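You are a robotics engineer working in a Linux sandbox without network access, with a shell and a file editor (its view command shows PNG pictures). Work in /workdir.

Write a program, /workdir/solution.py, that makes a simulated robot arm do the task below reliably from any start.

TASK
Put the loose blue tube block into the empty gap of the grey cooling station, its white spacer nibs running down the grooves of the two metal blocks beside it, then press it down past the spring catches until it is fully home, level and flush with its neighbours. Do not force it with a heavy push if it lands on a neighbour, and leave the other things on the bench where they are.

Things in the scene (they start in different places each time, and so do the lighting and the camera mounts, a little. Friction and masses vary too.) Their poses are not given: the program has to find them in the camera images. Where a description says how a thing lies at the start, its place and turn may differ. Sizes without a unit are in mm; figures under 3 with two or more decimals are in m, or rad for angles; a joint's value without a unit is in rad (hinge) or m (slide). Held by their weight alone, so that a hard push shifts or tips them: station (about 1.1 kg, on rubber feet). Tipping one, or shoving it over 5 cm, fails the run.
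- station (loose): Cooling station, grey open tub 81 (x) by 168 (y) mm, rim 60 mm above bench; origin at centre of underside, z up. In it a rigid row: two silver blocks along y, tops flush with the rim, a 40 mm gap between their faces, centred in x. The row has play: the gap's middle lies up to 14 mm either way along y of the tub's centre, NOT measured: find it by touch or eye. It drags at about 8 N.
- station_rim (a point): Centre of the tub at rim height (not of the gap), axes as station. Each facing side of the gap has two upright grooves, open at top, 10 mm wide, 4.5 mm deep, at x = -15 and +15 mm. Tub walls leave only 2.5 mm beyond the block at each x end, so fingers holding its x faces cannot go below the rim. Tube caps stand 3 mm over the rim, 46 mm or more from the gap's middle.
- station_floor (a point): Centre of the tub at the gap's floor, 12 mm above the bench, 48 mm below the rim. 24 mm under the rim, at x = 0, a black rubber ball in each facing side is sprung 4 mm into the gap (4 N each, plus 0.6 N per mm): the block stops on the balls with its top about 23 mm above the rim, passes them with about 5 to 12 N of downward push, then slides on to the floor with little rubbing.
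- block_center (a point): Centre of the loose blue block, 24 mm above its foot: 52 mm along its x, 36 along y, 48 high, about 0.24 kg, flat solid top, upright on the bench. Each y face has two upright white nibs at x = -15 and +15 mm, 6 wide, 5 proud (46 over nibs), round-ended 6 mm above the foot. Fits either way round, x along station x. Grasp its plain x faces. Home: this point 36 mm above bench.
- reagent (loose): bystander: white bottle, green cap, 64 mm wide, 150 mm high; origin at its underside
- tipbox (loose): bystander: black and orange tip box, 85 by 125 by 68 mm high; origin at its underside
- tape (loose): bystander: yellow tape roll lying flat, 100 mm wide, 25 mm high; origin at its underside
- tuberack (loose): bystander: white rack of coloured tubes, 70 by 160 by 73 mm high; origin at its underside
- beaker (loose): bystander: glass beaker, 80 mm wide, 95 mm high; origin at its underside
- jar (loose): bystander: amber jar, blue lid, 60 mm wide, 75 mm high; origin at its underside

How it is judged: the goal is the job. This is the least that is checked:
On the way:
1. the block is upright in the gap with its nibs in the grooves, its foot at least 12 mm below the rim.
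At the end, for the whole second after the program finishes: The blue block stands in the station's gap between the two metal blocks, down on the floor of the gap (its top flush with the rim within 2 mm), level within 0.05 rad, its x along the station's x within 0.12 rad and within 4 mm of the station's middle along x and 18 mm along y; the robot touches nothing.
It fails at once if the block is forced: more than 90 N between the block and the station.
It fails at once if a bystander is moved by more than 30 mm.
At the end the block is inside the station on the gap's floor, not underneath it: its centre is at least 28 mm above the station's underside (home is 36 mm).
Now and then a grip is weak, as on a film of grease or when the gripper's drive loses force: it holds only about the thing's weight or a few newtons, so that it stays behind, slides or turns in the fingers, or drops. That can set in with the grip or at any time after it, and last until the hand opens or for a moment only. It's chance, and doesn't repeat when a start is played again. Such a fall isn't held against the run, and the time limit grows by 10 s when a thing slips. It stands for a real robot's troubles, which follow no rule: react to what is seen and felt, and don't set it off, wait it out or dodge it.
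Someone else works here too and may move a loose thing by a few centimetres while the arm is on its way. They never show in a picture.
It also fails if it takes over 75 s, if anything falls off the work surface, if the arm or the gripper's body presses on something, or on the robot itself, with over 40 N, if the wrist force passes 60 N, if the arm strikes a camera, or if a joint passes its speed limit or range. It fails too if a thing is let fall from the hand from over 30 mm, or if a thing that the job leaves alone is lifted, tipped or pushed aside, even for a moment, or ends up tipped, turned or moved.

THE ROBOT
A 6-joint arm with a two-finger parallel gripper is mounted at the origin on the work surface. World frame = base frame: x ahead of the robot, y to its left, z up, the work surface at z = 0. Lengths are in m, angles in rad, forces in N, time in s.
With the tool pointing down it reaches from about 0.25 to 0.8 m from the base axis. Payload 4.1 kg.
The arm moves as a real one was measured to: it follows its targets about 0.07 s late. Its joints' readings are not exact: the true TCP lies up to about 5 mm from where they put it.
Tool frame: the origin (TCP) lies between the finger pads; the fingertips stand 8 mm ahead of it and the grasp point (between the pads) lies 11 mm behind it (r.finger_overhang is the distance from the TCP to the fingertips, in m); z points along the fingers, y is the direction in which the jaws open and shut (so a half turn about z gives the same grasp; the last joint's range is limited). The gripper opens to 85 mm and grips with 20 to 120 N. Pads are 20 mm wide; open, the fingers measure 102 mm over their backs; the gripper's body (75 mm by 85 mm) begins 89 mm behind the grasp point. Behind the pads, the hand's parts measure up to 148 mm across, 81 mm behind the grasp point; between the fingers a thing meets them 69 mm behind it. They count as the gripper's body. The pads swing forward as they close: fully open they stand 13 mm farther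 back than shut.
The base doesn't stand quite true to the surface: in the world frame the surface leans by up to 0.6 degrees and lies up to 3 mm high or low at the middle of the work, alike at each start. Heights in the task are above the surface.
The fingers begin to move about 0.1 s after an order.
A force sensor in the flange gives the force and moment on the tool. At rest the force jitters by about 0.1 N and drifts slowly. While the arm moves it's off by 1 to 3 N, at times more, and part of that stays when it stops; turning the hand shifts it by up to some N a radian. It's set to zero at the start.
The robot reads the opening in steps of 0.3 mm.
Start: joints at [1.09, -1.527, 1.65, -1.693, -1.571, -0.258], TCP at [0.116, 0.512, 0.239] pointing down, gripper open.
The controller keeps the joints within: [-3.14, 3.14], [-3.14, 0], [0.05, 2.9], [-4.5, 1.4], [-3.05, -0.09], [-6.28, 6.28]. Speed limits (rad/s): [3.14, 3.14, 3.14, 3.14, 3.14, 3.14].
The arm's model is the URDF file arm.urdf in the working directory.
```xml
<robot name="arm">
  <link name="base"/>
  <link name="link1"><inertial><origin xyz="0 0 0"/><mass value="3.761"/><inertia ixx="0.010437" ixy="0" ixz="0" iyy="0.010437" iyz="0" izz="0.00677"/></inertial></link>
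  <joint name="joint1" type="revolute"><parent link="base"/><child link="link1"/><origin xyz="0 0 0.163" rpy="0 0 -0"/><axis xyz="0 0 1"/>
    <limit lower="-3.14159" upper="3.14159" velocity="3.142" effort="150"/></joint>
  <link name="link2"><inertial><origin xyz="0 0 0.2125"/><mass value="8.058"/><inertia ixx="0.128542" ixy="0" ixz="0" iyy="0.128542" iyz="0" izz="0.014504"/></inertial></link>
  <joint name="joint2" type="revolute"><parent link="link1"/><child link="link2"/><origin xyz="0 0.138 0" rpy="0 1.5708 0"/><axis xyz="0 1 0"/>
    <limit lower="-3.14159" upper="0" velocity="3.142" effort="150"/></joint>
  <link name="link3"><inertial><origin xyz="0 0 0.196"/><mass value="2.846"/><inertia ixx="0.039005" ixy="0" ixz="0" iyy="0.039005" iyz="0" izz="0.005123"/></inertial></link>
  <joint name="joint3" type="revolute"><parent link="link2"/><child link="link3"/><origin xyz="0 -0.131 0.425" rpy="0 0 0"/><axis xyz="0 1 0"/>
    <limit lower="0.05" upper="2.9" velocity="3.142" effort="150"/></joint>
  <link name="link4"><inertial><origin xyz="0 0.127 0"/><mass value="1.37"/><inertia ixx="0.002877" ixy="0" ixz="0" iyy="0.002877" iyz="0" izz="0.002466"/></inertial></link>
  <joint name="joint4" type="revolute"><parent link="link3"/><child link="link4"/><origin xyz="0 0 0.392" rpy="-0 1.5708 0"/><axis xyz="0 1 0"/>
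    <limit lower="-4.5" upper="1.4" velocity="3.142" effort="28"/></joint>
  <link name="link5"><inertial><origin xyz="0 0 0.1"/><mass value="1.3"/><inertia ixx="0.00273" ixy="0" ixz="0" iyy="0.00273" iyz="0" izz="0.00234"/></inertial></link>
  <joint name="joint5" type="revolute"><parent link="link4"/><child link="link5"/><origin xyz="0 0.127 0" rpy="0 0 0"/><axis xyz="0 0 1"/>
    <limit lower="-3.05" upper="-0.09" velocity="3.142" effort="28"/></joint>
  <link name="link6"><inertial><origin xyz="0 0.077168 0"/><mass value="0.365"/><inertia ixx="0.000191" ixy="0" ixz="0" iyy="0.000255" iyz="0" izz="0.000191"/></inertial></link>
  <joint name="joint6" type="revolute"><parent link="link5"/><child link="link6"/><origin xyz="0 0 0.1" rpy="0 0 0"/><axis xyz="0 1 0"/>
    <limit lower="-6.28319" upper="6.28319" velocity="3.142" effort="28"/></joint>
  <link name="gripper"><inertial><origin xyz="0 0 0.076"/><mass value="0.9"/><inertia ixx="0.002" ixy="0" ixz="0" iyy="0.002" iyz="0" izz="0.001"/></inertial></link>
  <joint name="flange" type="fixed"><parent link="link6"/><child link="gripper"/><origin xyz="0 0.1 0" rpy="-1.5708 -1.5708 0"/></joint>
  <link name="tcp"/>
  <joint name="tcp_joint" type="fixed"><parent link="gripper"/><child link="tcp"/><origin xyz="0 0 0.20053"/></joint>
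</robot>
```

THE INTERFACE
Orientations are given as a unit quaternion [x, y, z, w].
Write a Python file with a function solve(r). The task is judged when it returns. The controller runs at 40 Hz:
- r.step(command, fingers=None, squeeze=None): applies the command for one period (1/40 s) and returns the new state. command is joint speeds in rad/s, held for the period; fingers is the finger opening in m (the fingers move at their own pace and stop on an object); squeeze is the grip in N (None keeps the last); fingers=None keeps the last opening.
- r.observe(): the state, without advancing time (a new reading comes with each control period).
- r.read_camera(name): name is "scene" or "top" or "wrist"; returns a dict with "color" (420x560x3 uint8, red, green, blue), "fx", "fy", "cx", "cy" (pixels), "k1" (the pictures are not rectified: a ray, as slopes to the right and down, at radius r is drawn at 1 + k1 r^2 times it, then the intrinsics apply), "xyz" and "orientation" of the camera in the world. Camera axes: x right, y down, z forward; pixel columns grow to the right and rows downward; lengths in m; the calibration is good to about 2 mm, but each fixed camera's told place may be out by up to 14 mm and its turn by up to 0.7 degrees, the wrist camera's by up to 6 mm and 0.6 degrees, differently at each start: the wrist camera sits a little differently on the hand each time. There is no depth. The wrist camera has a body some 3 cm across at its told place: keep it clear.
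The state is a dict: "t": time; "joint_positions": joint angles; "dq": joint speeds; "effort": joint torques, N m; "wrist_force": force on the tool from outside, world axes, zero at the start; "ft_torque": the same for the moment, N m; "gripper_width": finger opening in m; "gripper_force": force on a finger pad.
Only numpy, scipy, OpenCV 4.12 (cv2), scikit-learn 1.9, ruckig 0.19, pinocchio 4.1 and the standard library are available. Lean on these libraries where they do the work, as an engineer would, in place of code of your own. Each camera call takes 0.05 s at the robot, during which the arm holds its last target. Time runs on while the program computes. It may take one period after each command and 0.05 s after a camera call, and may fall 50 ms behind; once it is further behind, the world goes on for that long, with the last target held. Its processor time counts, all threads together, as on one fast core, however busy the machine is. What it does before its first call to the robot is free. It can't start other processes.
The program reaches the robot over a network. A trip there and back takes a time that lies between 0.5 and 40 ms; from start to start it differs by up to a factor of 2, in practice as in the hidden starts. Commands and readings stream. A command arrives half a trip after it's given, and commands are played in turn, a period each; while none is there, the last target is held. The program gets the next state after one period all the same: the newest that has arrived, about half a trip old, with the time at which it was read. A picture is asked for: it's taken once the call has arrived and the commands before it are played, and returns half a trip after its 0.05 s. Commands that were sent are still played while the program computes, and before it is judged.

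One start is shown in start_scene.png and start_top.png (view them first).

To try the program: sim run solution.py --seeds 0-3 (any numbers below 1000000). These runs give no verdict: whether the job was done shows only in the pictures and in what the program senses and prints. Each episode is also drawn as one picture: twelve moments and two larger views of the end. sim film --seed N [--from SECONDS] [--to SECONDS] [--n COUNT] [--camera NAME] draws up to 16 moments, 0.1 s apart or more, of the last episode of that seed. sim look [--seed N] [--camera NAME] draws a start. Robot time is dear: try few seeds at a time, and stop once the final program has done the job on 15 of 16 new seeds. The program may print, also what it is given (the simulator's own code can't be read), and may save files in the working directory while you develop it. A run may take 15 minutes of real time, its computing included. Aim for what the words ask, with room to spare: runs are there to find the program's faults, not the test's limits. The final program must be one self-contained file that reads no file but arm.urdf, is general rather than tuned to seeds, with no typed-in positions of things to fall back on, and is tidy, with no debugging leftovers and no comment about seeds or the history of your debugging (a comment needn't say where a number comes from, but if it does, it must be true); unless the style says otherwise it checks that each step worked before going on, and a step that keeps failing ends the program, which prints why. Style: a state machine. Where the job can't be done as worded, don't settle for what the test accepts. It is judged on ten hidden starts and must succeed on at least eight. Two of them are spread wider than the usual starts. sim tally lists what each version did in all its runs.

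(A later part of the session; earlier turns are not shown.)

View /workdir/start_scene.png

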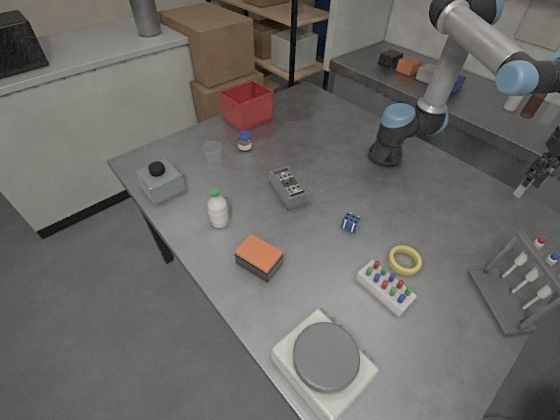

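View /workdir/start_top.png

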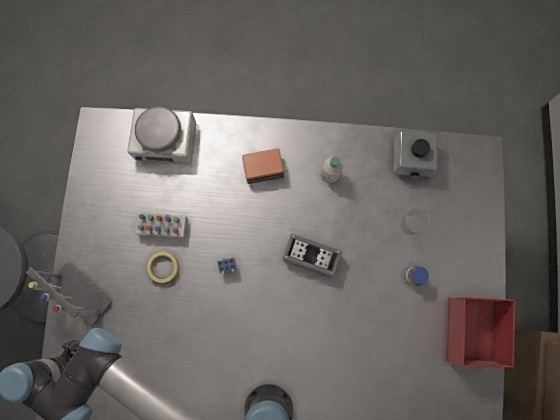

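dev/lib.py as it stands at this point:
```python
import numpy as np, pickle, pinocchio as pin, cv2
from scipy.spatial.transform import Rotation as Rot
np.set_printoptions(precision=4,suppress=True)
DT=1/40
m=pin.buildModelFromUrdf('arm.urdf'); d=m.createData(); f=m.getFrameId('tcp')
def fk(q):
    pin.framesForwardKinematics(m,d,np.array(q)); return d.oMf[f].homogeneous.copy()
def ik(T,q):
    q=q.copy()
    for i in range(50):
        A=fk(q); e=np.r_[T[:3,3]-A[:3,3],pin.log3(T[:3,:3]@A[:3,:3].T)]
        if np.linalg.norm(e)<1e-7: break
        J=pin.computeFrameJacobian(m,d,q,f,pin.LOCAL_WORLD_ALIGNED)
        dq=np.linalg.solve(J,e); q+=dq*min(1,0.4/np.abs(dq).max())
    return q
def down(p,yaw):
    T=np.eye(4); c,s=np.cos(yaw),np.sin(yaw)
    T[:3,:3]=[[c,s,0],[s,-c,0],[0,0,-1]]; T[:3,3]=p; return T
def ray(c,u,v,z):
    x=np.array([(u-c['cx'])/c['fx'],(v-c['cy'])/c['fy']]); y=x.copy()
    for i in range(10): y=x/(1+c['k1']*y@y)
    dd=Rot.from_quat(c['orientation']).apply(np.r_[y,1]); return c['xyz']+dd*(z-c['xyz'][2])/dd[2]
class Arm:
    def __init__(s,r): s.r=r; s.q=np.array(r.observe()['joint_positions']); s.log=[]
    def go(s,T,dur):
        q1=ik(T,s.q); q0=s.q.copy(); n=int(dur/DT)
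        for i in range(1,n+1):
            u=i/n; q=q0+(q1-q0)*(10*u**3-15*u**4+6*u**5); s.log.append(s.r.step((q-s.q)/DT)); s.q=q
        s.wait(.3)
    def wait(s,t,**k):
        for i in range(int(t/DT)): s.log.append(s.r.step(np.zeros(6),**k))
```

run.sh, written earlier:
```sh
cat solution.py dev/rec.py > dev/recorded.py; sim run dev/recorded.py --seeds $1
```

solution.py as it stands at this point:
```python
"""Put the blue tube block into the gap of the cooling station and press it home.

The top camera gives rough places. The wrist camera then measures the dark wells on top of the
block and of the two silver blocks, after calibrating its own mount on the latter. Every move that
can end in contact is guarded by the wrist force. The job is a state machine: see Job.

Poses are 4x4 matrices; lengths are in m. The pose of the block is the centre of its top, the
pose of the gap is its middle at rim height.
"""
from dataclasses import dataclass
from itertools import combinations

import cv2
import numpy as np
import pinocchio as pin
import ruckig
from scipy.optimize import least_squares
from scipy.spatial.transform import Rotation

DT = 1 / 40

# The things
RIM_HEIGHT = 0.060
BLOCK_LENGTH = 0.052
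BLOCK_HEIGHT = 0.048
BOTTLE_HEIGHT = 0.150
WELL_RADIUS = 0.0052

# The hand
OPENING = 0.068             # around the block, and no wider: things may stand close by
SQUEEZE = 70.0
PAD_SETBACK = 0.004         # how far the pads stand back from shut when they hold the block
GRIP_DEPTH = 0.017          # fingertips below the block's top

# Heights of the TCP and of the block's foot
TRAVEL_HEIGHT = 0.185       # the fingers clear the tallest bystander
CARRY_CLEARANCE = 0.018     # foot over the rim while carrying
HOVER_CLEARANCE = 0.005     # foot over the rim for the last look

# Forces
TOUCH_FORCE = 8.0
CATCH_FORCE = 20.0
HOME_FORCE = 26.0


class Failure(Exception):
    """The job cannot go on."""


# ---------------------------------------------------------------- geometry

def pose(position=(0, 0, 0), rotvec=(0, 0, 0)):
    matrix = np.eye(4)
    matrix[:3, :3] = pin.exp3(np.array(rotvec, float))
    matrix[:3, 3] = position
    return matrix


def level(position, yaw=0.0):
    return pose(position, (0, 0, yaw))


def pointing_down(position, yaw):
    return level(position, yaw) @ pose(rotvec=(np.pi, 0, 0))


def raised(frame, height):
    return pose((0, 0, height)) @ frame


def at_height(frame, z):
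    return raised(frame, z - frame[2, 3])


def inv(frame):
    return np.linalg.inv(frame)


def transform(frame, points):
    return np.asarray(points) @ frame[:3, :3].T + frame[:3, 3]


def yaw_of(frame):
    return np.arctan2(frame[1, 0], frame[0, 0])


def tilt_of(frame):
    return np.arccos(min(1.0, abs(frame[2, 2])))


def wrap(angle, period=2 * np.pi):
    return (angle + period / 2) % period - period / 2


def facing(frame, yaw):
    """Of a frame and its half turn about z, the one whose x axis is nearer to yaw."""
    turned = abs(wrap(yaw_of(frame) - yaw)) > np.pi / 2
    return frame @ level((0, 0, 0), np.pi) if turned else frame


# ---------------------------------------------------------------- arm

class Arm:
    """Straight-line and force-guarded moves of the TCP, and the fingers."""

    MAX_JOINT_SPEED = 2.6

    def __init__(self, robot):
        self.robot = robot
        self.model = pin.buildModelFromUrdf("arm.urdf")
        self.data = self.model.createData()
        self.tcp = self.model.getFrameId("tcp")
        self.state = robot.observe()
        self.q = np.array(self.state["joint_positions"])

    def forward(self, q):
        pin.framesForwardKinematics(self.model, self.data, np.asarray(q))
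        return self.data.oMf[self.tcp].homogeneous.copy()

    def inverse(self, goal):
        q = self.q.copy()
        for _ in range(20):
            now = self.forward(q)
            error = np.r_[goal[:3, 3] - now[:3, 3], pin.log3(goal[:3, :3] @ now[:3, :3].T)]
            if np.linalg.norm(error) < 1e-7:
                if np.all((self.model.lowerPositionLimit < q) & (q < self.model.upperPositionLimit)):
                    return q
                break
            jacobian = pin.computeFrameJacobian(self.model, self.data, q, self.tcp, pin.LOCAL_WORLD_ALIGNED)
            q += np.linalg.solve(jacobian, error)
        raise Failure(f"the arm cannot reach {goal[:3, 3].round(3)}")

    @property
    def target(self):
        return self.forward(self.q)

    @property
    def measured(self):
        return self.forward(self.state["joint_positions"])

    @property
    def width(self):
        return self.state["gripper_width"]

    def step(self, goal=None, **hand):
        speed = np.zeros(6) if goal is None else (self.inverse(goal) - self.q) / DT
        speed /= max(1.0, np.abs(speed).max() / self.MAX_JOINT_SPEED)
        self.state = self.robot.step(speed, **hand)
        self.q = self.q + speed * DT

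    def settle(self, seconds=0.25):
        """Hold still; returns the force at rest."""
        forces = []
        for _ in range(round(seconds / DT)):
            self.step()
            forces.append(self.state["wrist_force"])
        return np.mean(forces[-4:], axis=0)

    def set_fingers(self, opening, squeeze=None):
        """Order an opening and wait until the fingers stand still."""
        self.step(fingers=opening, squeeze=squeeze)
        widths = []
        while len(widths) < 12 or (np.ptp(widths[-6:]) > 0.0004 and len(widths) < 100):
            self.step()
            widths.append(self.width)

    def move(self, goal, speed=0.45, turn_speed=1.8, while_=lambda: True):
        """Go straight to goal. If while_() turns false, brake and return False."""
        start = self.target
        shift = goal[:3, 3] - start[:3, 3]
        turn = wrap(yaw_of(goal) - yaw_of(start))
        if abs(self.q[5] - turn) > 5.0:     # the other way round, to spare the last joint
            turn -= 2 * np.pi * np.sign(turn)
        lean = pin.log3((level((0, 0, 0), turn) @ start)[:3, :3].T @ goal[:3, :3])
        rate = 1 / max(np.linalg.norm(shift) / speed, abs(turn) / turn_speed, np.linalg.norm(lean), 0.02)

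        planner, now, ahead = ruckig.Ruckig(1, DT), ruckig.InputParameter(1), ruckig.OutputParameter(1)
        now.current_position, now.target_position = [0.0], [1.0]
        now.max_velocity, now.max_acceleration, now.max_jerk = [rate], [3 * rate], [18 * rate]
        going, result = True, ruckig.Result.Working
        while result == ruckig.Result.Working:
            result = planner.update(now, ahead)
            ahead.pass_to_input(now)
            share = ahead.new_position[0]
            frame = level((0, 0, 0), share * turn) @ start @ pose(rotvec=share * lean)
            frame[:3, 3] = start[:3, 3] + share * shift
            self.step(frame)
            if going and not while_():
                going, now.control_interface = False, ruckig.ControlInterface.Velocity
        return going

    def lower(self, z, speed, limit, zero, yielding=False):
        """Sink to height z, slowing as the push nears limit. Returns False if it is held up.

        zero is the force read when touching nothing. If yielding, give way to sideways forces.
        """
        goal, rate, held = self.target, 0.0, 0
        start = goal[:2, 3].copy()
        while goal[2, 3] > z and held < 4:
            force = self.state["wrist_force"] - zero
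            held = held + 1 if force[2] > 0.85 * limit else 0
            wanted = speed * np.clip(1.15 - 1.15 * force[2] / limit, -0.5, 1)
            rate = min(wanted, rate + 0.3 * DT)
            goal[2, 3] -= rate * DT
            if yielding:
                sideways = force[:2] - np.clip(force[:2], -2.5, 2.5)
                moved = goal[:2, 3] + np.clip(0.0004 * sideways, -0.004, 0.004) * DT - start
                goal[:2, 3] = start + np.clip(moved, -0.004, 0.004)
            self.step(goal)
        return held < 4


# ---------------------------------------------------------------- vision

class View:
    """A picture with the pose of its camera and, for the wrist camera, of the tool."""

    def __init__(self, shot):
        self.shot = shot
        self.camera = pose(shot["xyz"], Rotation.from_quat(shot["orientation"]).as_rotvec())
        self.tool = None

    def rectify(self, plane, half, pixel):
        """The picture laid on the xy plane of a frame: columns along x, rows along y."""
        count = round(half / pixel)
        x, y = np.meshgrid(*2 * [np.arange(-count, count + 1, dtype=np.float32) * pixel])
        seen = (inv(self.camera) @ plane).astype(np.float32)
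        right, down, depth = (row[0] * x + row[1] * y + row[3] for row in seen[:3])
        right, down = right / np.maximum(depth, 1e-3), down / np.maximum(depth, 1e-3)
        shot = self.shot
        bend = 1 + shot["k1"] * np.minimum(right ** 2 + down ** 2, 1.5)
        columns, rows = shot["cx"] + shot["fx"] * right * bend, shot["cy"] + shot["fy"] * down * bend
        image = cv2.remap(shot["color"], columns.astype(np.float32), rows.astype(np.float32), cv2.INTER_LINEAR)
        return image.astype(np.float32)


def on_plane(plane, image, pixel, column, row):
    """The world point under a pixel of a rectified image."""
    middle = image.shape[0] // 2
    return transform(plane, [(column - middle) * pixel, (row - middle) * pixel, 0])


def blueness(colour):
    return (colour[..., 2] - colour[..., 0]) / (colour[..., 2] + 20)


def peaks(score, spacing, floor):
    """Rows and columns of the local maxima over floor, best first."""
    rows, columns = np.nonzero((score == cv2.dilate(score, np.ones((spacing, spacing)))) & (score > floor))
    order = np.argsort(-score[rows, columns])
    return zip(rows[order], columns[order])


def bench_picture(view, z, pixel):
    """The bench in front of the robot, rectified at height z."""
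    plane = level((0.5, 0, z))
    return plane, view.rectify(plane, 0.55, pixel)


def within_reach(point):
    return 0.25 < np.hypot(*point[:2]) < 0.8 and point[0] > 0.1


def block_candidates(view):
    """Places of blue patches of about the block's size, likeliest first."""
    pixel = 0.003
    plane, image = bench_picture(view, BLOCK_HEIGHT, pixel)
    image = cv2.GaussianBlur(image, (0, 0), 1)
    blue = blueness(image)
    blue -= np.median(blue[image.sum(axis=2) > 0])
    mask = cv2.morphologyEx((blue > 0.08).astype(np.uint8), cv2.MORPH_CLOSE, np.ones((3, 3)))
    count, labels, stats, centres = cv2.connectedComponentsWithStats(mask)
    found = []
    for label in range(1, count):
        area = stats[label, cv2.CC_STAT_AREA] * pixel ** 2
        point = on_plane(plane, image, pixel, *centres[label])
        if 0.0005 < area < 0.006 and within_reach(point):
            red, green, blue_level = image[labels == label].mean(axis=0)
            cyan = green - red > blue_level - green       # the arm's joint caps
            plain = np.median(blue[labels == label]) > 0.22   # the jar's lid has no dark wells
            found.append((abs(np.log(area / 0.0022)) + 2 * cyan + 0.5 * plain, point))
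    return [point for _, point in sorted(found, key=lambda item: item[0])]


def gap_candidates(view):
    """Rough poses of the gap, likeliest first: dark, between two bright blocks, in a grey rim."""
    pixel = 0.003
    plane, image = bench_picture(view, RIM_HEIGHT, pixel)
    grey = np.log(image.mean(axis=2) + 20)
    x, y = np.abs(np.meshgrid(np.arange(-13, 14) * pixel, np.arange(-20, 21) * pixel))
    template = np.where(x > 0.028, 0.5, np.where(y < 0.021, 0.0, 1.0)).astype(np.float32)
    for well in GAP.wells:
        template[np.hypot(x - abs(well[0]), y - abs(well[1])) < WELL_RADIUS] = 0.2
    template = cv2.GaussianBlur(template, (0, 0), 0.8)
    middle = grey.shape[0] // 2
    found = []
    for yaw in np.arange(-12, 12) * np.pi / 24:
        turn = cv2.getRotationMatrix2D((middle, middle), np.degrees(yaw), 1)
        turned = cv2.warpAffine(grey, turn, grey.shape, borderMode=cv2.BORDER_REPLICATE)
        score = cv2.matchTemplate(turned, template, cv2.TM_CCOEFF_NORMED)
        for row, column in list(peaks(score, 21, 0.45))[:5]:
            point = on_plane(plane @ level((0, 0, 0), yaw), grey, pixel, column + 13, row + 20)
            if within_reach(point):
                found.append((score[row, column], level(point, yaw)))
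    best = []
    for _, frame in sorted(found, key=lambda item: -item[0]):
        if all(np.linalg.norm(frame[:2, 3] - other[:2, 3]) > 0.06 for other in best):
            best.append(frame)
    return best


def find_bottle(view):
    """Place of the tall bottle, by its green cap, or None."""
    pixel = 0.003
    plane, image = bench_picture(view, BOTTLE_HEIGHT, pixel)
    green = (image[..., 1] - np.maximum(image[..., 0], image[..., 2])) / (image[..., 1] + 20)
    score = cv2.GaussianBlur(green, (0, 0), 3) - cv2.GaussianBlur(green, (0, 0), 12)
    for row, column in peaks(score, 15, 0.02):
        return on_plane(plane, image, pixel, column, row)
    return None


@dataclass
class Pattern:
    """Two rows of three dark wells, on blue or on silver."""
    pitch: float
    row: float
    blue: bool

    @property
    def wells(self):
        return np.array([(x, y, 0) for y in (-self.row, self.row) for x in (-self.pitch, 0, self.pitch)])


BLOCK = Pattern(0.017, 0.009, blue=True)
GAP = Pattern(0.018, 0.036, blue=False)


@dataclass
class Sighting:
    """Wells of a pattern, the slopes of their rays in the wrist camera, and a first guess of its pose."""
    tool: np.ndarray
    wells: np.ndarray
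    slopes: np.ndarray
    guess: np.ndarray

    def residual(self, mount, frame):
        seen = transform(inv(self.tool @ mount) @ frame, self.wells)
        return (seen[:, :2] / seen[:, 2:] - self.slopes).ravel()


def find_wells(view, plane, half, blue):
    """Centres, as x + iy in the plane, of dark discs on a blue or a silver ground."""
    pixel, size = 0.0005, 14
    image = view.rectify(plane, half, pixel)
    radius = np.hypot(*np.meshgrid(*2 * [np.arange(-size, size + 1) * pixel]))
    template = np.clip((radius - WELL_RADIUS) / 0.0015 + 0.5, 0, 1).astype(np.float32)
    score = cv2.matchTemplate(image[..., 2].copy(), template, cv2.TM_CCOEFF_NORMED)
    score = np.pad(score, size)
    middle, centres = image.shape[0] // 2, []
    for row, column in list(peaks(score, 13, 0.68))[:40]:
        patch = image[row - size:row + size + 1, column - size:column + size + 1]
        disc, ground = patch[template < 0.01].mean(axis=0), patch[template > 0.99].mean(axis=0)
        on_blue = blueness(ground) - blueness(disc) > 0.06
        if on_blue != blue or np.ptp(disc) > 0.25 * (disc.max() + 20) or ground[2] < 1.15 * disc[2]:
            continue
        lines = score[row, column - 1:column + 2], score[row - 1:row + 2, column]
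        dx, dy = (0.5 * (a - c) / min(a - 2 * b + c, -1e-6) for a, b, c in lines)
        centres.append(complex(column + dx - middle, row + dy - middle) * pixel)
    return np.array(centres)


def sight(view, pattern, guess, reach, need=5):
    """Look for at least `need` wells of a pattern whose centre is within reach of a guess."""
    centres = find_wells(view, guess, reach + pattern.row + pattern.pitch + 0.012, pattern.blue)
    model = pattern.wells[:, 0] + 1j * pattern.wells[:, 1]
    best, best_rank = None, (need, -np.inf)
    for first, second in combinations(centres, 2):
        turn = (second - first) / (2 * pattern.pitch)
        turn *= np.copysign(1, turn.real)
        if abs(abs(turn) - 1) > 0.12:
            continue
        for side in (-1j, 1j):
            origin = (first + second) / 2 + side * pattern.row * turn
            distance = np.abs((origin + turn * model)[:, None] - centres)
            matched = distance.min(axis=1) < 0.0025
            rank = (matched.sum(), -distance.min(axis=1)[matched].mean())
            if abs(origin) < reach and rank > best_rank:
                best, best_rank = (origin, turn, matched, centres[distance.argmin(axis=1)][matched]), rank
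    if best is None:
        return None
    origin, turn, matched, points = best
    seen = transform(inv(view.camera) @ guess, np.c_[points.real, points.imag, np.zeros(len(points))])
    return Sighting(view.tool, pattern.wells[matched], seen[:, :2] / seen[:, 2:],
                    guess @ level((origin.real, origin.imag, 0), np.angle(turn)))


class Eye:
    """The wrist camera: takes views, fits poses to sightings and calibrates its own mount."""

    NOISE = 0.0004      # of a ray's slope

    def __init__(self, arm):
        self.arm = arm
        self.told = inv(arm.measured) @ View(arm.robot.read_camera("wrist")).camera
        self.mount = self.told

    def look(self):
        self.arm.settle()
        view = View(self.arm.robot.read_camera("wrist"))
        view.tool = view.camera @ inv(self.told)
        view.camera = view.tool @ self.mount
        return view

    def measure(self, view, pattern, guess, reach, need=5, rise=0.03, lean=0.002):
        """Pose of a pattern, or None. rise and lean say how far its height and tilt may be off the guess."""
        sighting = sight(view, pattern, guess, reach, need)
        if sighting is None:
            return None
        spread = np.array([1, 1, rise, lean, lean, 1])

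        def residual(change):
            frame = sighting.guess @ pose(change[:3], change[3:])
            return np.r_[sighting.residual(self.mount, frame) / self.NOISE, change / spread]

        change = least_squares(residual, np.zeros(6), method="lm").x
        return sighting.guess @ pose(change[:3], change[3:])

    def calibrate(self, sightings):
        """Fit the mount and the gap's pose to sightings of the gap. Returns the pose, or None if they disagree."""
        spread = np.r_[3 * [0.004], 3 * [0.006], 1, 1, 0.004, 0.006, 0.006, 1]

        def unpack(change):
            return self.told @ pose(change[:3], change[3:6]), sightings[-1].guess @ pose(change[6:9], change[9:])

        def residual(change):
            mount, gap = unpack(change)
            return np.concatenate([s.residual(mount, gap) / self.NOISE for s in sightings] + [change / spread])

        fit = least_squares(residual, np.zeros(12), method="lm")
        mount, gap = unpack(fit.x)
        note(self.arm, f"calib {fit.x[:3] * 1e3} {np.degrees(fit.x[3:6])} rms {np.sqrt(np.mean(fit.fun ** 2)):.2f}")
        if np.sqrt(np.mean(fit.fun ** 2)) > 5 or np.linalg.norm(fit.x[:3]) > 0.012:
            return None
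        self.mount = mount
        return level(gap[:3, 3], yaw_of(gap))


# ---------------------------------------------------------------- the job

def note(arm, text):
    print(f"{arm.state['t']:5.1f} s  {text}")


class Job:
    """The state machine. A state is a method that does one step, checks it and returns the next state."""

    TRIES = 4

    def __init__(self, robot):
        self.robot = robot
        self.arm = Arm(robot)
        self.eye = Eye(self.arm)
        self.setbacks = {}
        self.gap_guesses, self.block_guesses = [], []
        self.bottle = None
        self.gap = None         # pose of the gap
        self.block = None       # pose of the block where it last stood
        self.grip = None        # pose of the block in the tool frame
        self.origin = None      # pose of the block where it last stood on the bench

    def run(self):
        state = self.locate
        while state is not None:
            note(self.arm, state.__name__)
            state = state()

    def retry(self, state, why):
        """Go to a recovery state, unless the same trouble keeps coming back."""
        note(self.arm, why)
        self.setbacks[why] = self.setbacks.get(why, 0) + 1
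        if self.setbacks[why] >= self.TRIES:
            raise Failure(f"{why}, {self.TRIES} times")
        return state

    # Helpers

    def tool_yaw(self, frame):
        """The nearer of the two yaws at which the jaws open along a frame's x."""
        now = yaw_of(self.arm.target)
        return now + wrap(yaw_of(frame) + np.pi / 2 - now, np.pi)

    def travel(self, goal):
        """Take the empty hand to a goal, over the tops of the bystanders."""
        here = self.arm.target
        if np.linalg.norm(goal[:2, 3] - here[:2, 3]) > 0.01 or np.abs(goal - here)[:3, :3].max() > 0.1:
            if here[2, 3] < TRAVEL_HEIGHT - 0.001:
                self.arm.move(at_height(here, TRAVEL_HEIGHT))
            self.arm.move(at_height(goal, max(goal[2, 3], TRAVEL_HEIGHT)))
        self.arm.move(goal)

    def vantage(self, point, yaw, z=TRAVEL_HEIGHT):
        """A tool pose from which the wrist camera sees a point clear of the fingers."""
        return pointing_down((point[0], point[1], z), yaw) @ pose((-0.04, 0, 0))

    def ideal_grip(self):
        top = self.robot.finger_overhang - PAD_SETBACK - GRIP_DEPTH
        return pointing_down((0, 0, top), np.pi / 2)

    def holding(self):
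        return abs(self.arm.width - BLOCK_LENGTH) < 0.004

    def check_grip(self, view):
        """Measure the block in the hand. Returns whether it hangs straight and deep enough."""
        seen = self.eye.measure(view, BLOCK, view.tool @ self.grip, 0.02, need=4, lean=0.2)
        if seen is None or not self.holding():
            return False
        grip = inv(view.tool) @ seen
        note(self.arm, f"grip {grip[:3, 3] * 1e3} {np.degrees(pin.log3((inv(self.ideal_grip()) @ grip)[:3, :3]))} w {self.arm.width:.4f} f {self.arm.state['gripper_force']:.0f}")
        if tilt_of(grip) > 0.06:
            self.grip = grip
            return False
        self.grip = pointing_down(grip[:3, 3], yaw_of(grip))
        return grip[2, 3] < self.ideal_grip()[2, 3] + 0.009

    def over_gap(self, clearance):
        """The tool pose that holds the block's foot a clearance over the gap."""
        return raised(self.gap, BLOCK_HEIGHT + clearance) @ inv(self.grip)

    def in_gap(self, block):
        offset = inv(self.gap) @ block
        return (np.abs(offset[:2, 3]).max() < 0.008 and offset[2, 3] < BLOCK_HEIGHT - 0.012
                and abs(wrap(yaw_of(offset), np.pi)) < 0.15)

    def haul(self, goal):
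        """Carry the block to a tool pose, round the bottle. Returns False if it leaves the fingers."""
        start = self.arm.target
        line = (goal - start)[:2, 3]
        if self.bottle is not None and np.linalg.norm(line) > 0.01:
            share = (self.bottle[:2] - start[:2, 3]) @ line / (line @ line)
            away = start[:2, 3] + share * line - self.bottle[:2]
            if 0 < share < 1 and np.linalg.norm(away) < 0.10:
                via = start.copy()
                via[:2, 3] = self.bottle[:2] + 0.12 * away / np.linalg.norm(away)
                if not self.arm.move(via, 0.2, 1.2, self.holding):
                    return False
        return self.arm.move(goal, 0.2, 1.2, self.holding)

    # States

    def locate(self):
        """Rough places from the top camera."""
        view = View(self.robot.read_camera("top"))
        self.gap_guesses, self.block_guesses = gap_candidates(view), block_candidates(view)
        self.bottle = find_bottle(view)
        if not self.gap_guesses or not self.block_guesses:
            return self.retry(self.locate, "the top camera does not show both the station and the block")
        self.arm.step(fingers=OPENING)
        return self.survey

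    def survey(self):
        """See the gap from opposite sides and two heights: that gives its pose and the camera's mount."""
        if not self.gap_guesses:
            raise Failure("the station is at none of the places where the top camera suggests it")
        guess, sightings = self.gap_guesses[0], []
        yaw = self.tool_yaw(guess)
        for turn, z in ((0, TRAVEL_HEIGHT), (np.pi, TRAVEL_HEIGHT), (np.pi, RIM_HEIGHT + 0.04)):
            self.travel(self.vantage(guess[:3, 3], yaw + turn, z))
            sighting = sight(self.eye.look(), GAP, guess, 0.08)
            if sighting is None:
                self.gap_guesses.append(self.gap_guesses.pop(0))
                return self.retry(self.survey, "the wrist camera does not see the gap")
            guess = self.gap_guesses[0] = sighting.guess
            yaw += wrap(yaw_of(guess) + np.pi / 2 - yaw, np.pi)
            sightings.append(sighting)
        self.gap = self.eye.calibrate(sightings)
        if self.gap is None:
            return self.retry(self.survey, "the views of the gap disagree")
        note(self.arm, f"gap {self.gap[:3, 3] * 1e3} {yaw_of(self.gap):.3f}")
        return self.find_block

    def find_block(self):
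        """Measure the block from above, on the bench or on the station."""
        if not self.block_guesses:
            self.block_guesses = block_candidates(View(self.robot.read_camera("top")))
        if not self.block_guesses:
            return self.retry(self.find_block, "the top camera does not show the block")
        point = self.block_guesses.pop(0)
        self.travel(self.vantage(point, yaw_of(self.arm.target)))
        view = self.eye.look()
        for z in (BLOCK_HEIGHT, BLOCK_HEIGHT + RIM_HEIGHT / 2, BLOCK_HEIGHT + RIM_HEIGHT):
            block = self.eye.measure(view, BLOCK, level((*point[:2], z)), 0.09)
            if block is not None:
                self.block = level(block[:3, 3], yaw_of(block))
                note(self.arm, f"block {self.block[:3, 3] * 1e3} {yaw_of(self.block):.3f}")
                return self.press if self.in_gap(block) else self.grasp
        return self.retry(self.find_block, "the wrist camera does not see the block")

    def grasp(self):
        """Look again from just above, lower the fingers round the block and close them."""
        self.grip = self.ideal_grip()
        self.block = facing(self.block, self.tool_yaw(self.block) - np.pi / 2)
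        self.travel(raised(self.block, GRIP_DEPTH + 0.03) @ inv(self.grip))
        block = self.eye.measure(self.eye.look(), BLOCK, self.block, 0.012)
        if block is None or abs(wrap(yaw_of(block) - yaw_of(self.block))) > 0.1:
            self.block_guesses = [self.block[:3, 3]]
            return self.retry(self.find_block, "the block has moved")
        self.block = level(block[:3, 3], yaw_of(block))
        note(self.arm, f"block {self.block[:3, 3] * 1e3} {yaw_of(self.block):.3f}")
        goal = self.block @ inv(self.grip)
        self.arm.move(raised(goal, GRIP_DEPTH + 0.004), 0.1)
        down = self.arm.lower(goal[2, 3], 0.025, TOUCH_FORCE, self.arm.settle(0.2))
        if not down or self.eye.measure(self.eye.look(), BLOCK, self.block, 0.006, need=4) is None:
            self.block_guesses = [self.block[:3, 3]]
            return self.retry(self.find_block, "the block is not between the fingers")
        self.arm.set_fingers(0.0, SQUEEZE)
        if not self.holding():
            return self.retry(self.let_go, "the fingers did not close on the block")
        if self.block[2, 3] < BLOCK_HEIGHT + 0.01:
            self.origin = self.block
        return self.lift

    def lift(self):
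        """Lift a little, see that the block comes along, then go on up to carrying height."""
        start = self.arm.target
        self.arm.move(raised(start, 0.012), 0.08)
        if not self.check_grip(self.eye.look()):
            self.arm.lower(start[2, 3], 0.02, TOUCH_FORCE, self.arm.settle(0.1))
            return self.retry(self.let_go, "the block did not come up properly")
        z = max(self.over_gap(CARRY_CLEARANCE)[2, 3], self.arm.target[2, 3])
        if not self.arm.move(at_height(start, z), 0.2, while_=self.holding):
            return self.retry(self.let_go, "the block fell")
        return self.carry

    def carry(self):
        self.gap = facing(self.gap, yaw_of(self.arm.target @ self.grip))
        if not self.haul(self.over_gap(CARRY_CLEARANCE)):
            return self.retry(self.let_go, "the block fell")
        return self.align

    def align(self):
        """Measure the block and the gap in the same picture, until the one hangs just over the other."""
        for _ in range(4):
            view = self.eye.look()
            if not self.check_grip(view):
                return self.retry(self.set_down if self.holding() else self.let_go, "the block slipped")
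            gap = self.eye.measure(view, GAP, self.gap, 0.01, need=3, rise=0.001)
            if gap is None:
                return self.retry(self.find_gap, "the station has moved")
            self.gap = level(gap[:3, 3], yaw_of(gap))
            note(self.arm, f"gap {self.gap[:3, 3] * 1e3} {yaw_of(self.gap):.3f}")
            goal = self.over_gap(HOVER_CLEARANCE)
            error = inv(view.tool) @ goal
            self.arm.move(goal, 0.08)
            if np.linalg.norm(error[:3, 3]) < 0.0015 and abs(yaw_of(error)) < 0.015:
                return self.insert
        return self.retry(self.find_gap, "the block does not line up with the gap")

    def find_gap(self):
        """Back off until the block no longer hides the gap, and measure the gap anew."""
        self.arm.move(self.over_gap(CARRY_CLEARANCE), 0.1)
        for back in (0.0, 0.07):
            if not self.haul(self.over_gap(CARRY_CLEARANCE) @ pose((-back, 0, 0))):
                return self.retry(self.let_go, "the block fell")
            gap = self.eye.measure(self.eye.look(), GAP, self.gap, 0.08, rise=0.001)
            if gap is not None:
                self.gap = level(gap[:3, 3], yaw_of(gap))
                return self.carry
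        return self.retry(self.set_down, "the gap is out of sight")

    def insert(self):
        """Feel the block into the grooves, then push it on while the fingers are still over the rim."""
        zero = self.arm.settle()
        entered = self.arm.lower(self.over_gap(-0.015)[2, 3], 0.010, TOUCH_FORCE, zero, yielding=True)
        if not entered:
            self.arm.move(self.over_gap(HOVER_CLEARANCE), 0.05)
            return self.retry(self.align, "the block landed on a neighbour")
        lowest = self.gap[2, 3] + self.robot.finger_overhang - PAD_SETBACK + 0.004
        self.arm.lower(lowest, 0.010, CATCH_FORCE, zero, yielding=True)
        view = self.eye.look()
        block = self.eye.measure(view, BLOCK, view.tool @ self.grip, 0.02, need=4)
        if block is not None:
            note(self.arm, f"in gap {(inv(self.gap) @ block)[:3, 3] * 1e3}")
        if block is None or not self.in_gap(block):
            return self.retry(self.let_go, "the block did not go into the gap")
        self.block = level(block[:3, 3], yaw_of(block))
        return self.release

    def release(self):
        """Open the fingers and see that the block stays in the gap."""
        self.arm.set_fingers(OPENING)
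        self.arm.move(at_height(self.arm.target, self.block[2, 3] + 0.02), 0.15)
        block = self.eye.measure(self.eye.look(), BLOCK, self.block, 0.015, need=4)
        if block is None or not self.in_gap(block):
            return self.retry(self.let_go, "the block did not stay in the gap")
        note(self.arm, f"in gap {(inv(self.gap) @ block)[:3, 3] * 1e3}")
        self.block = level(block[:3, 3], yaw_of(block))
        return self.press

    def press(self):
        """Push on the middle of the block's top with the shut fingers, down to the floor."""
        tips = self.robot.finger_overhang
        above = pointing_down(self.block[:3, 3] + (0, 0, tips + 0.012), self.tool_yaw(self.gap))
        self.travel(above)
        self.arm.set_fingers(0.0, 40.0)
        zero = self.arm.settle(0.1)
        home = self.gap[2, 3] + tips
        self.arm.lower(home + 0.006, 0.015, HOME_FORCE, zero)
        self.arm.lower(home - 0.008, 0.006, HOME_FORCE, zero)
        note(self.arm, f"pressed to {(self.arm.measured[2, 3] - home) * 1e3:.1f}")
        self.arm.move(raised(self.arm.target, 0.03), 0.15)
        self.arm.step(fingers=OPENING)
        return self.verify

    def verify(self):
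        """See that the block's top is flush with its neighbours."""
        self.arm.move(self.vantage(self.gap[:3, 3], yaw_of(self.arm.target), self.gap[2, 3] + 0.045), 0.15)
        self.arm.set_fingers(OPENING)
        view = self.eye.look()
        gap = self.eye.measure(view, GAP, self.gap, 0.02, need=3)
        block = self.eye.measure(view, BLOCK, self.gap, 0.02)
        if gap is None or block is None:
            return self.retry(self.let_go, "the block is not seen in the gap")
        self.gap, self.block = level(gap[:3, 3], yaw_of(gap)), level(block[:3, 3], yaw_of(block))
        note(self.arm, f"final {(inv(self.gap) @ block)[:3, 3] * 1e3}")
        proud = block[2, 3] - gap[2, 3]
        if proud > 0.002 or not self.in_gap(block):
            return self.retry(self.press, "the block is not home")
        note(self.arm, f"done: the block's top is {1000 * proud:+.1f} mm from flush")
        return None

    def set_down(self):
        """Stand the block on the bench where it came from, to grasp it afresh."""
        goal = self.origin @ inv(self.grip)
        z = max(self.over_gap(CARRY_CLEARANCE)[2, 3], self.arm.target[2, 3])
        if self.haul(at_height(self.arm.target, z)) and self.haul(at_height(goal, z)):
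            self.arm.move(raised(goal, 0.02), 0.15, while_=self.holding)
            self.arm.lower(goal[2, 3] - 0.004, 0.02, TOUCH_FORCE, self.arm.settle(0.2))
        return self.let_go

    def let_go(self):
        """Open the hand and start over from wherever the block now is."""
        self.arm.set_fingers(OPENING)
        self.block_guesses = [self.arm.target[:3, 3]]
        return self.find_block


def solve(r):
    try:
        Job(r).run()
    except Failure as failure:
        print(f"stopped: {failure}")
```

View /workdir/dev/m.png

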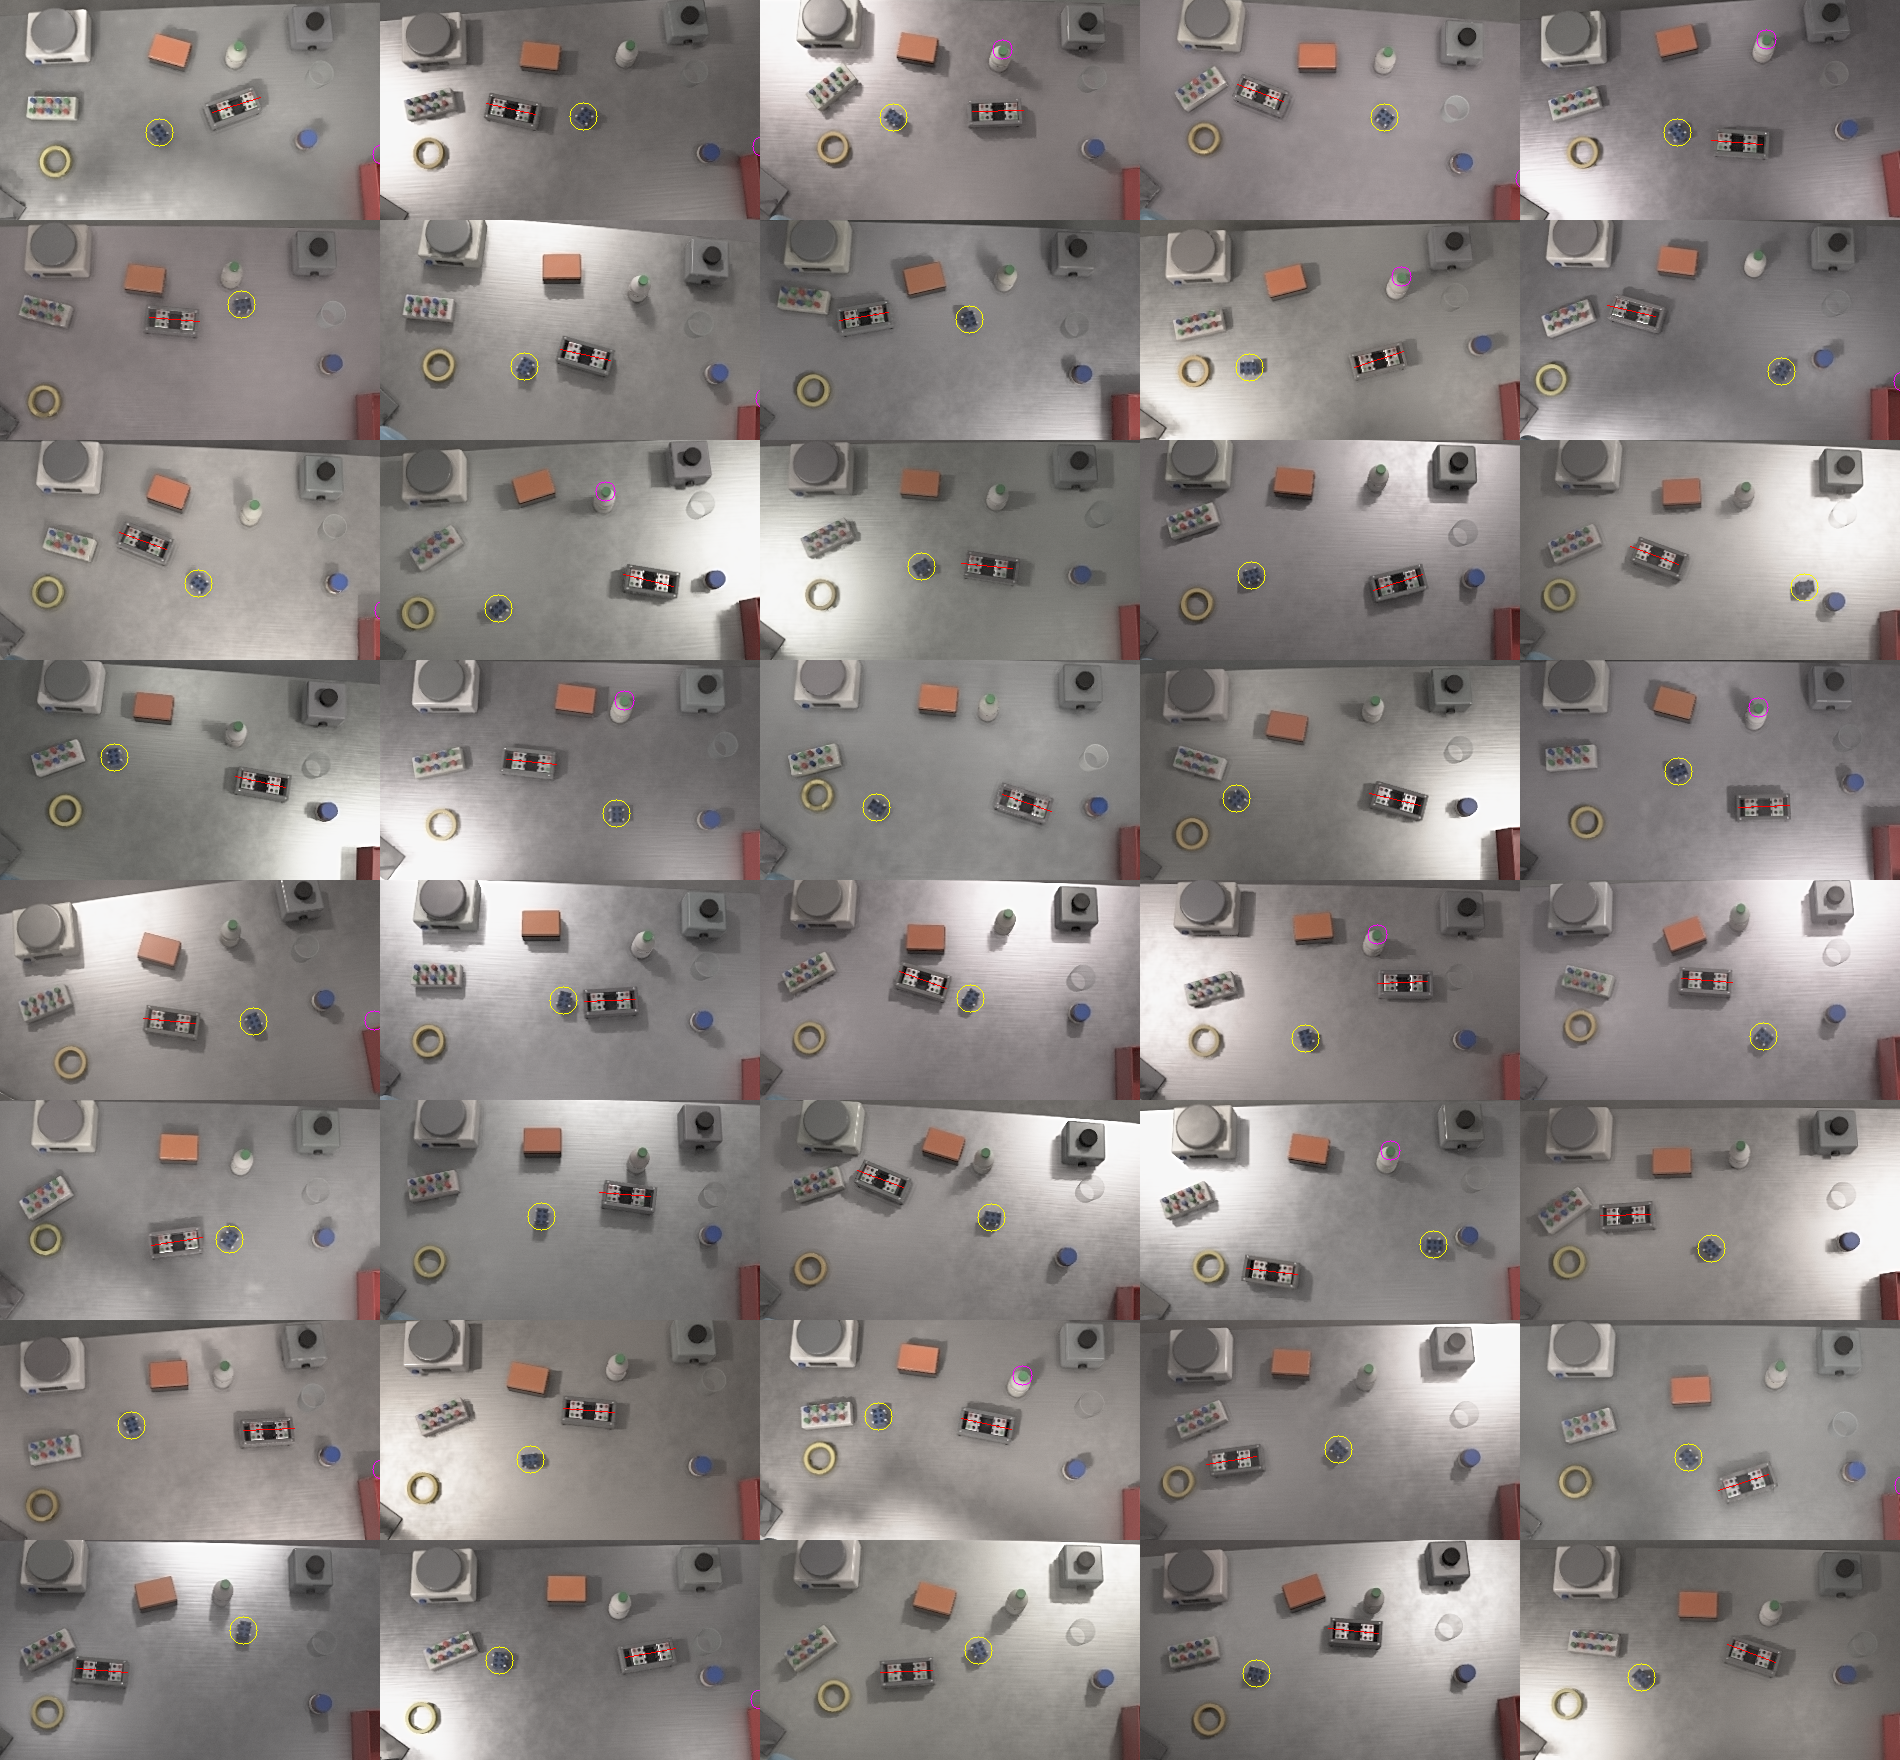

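```bash
cd /workdir; sed -i 's|    green = (image\[..., 1\] - np.maximum(image\[..., 0\], image\[..., 2\])) / (image\[..., 1\] + 20)|    green = np.maximum(image[..., 1] - np.maximum(image[..., 0], image[..., 2]), 0) / (image[..., 1] + 20)|' solution.py; sh dev/run.sh 1
```

```text
seed 1: ran (35.26 s)
  peaks (forces smoothed over 0.04 s; joint_speed as a share of its limit): {'wrist_N': 17.82, 'joint_speed': 0.58}
  printed:
      0.0 s  locate
      0.1 s  survey
      7.3 s  calib [ 3.48 -3.33 -0.37] [ 0.03  0.44 -0.05] rms 0.64
      7.3 s  gap [ 588.39 -155.52   60.4 ] 0.334
      7.3 s  find_block
      9.8 s  block [511.64  93.95  47.34] 0.611
      9.8 s  grasp
     11.5 s  block [510.69  92.73  47.06] -2.527
     14.1 s  the fingers did not close on the block
     14.1 s  let_go
     14.5 s  find_block
     16.6 s  block [511.73  93.66  46.69] 0.612
     16.6 s  grasp
     18.2 s  block [510.92  92.79  47.1 ] -2.525
     20.7 s  the fingers did not close on the block
     20.7 s  let_go
     21.1 s  find_block
     23.2 s  block [511.92  93.77  46.53] 0.611
     23.2 s  grasp
     24.8 s  block [511.13  92.9   47.04] -2.524
     27.3 s  the fingers did not close on the block
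     27.3 s  let_go
     27.7 s  find_block
     29.8 s  block [512.13  93.8   47.01] 0.613
     29.8 s  grasp
     31.4 s  block [511.36  92.99  47.08] -2.523
     34.0 s  the fingers did not close on the block
    stopped: the fingers did not close on the block, 4 times
    dev/runs/20441364.pkl
seed 1 drawn, picture: /workdir/pics/film_3_1.png
1 run
```

```bash
cd /workdir; cat > dev/show.py <<'E'
import sys,pickle,glob,os; sys.path.insert(0,'dev')
from lib import *
np.set_printoptions(precision=1,suppress=True)
fn=sys.argv[1]; fn=sorted(glob.glob('dev/runs/*'),key=os.path.getmtime)[int(fn)] if fn.startswith('-') else f'dev/runs/{fn}.pkl'
log,shots=pickle.load(open(fn,'rb')); a,b=map(float,sys.argv[2:4]); k=int(sys.argv[4]) if len(sys.argv)>4 else 0
if k:
  for s in [s for s in log if a<=s['t']<=b][::k]: print(f"{s['t']:.2f}",fk(s['joint_positions'])[:3,3]*1e3,s['wrist_force'],f"{s['gripper_width']*1e3:.1f} {s['gripper_force']:.0f}")
ims=[cv2.putText(c['color'][...,::-1].copy(),f'{t:.1f}',(5,20),0,.7,(0,0,255),2) for n,t,c in shots if a<=t<=b]
if ims:
  while len(ims)%3: ims.append(0*ims[0])
  cv2.imwrite('dev/m.png',np.vstack([np.hstack(ims[i:i+3]) for i in range(0,len(ims),3)]))
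E
python3 dev/show.py -1 11 14.5 3
```

View /workdir/dev/m.png

```text
11.00 [511.8  94.  122.2] [-5.9  2.2  0.1] 68.1 0
11.07 [511.5  94.  103.4] [-7.2  3.8  0.8] 68.1 0
11.15 [511.3  94.   89.8] [-5.2  3.4 -1.7] 68.1 0
11.22 [511.2  94.   83.1] [-6.1  3.6 -1. ] 68.1 0
11.30 [511.4  93.9  81.3] [-5.9  3.5 -0.5] 68.1 0
11.38 [511.6  93.9  81.2] [-5.3  3.6  0.2] 68.1 0
11.45 [511.6  93.9  81.3] [-5.5  3.4  0.2] 68.1 0
11.53 [511.6  94.   81.3] [-5.6  3.4  0.1] 68.1 0
11.65 [511.6  93.9  81.3] [-5.5  3.4  0.2] 68.1 0
11.72 [511.7  93.9  81.1] [-5.7  3.2  0.4] 68.1 0
11.80 [511.7  93.9  80. ] [-5.9  3.5  0.4] 68.1 0
11.88 [511.6  93.8  77.3] [-6.1  3.5  0.8] 68.1 0
11.95 [511.4  93.6  73.3] [-5.4  3.3  0.9] 68.1 0
12.03 [511.2  93.3  68.4] [-5.   3.1  0.3] 68.1 0
12.10 [511.   93.1  63.5] [-5.   4.1 -0.9] 68.1 0
12.18 [510.8  92.9  59.4] [-6.1  3.9 -0.2] 68.1 0
12.25 [510.7  92.8  56.6] [-5.9  3.9  0.1] 68.1 0
12.32 [510.6  92.7  55.3] [-5.6  3.3  0.2] 68.1 0
12.40 [510.6  92.7  55. ] [-5.8  3.2  0.5] 68.1 0
12.47 [510.7  92.7  55. ] [-6.   3.4  0.6] 68.1 0
12.55 [510.7  92.7  55.1] [-5.9  3.5  0.6] 68.1 0
12.62 [510.7  92.7  55. ] [-5.9  3.6  0.9] 68.1 0
12.70 [510.8  92.7  54.2] [-6.1  3.6  1.3] 68.1 0
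12.78 [510.7  92.7  52.4] [-6.2  3.5  0.5] 68.1 0
12.85 [510.7  92.7  50.5] [-5.4  3.9  0.3] 68.1 0
12.93 [510.7  92.7  48.6] [-5.3  3.5  0.6] 68.1 0
13.00 [510.7  92.7  46.7] [-5.7  2.6  0.7] 68.1 0
13.07 [510.7  92.7  44.9] [-5.9  4.1  0.3] 68.1 0
13.15 [510.7  92.7  43. ] [-6.1  3.7  0.7] 68.1 0
13.22 [510.7  92.7  41.1] [-5.5  3.6  0.4] 68.1 0
13.30 [510.7  92.7  39.2] [-5.6  4.2  0.5] 68.1 0
13.38 [510.7  92.7  37.4] [-5.6  3.9  0.4] 68.1 0
13.45 [510.7  92.7  35.5] [-5.8  3.3  0.7] 68.1 0
13.53 [510.6  92.7  34.1] [-5.6  3.8 -0.3] 68.1 0
13.60 [510.6  92.7  33.9] [-5.6  3.6  0.3] 68.1 0
13.68 [510.7  92.7  33.9] [-5.7  3.6  0.3] 68.1 0
13.81 [510.7  92.7  33.9] [-5.6  3.7  0. ] 68.1 0
13.88 [510.7  92.7  33.9] [-5.5  3.7 -0. ] 65.5 0
13.96 [510.7  92.7  33.9] [-5.7  3.8 -0.1] 54.6 0
14.03 [511.5  92.6  34.9] [-6.7  4.  12.4] 47.7 72
14.11 [511.4  92.6  34.8] [-6.6  3.6 13.5] 47.7 72
14.18 [511.4  92.6  34.8] [-6.4  3.6 13.5] 47.7 72
14.26 [511.2  92.7  34.6] [-6.1  3.2 -1.3] 50.3 31
14.33 [510.7  92.7  34. ] [-6.3  3.2  0.2] 61.2 0
14.41 [510.7  92.7  34. ] [-6.4  3.6 -0.1] 67.8 0
14.48 [510.7  92.7  34. ] [-6.4  3.7 -0.2] 68.1 0
```

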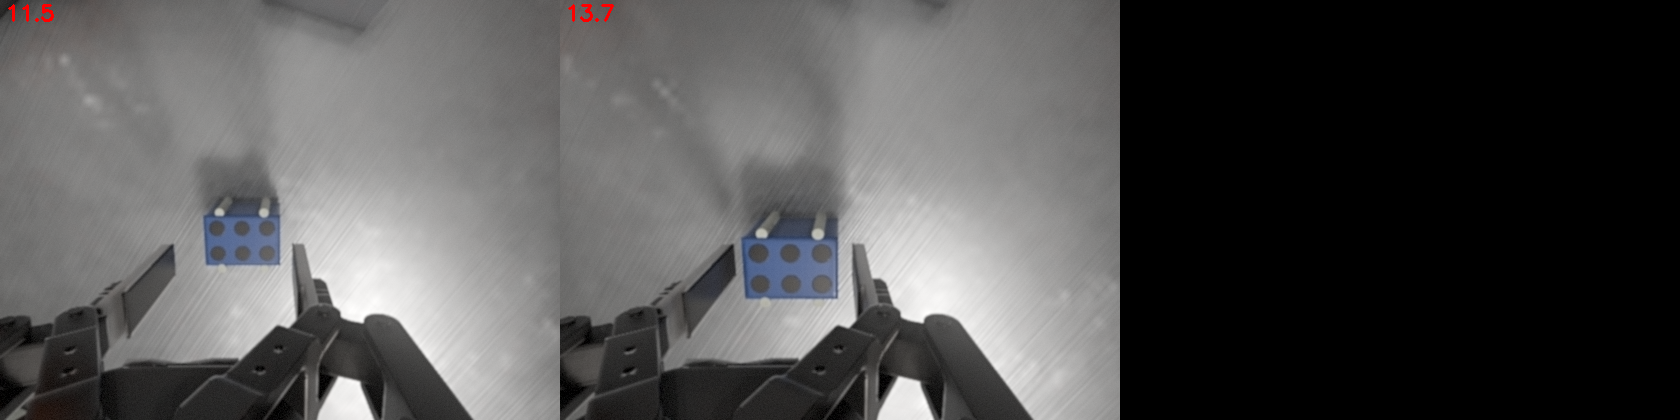

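```bash
cd /workdir; python3 - <<'E'
s=open('solution.py').read()
s=s.replace("""        return abs(self.arm.width - BLOCK_LENGTH) < 0.004""","""        return -0.009 < self.arm.width - BLOCK_LENGTH < 0.003     # the pads give under the squeeze""")
open('solution.py','w').write(s)
E
grep -n "green = " solution.py; sh dev/run.sh 1
```

```text
316:    green = np.maximum(image[..., 1] - np.maximum(image[..., 0], image[..., 2]), 0) / (image[..., 1] + 20)
seed 1: ran (74.81 s, 0.07 s of it while the program computed)
  peaks (forces smoothed over 0.04 s; joint_speed as a share of its limit): {'wrist_N': 26.83, 'joint_speed': 0.58}
  printed:
      0.0 s  locate
      0.2 s  survey
      7.4 s  calib [ 3.51 -3.32 -0.35] [ 0.03  0.43 -0.04] rms 0.61
      7.4 s  gap [ 588.39 -155.52   60.42] 0.333
      7.4 s  find_block
      9.9 s  block [511.66  93.98  47.21] 0.610
      9.9 s  grasp
     11.6 s  block [510.69  92.73  47.07] -2.528
     14.2 s  lift
     15.9 s  the block did not come up properly
     15.9 s  let_go
     16.3 s  find_block
     18.3 s  block [511.7   93.64  47.03] 0.611
     18.3 s  grasp
     19.9 s  block [510.92  92.81  47.11] -2.525
     22.5 s  lift
     24.2 s  the block did not come up properly
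     24.2 s  let_go
     24.6 s  find_block
     26.6 s  block [511.96  93.73  46.83] 0.613
     26.6 s  grasp
     28.2 s  block [511.15  92.93  46.99] -2.523
     30.8 s  lift
     31.7 s  grip [-2.37 -1.18 -6.67] [-3.1   0.91 -0.29] w 0.0477 f 72
     32.6 s  carry
     34.5 s  align
     34.7 s  grip [  0.82   0.66 -10.49] [ 2.95  1.66 -0.35] w 0.0467 f 80
     34.7 s  gap [ 587.76 -155.45   58.54] -2.809
     35.8 s  grip [  1.33   0.97 -11.75] [ 3.77  1.76 -0.41] w 0.0467 f 80
     35.8 s  the block slipped
     35.8 s  set_down
     40.2 s  let_go
     40.6 s  find_block
     42.6 s  block [509.45  96.69  47.34] 0.631
     42.6 s  grasp
     44.2 s  block [508.71  95.92  47.17] -2.508
     46.8 s  lift
     48.5 s  the block did not come up properly
     48.5 s  let_go
     48.9 s  find_block
     50.9 s  block [509.67  96.89  46.86] 0.630
     50.9 s  grasp
     52.5 s  block [508.91  96.08  46.95] -2.506
     55.1 s  lift
     56.0 s  grip [-1.31 -0.72 -9.41] [-1.21  0.68 -0.13] w 0.0484 f 59
     57.0 s  carry
     58.8 s  align
     59.0 s  grip [ -0.19  -0.09 -12.09] [ 0.28  2.26 -0.75] w 0.0484 f 59
     59.0 s  gap [ 587.8  -155.27   57.57] -2.809
     60.1 s  grip [ -0.34  -0.15 -11.65] [-0.02  2.39 -0.77] w 0.0484 f 59
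     60.1 s  gap [ 587.78 -155.13   57.63] -2.808
     60.5 s  insert
     64.8 s  in gap [ 0.01  1.43 27.73]
     64.8 s  release
     66.3 s  in gap [-3.05  1.88 26.32]
     66.3 s  press
     71.3 s  pressed to 1.4
     72.1 s  verify
     73.5 s  final [-2.1   0.82 -0.25]
     73.5 s  done: the block's top is -0.2 mm from flush
    dev/runs/20779690.pkl
seed 1 drawn, picture: /workdir/pics/film_4_1.png
1 run
```

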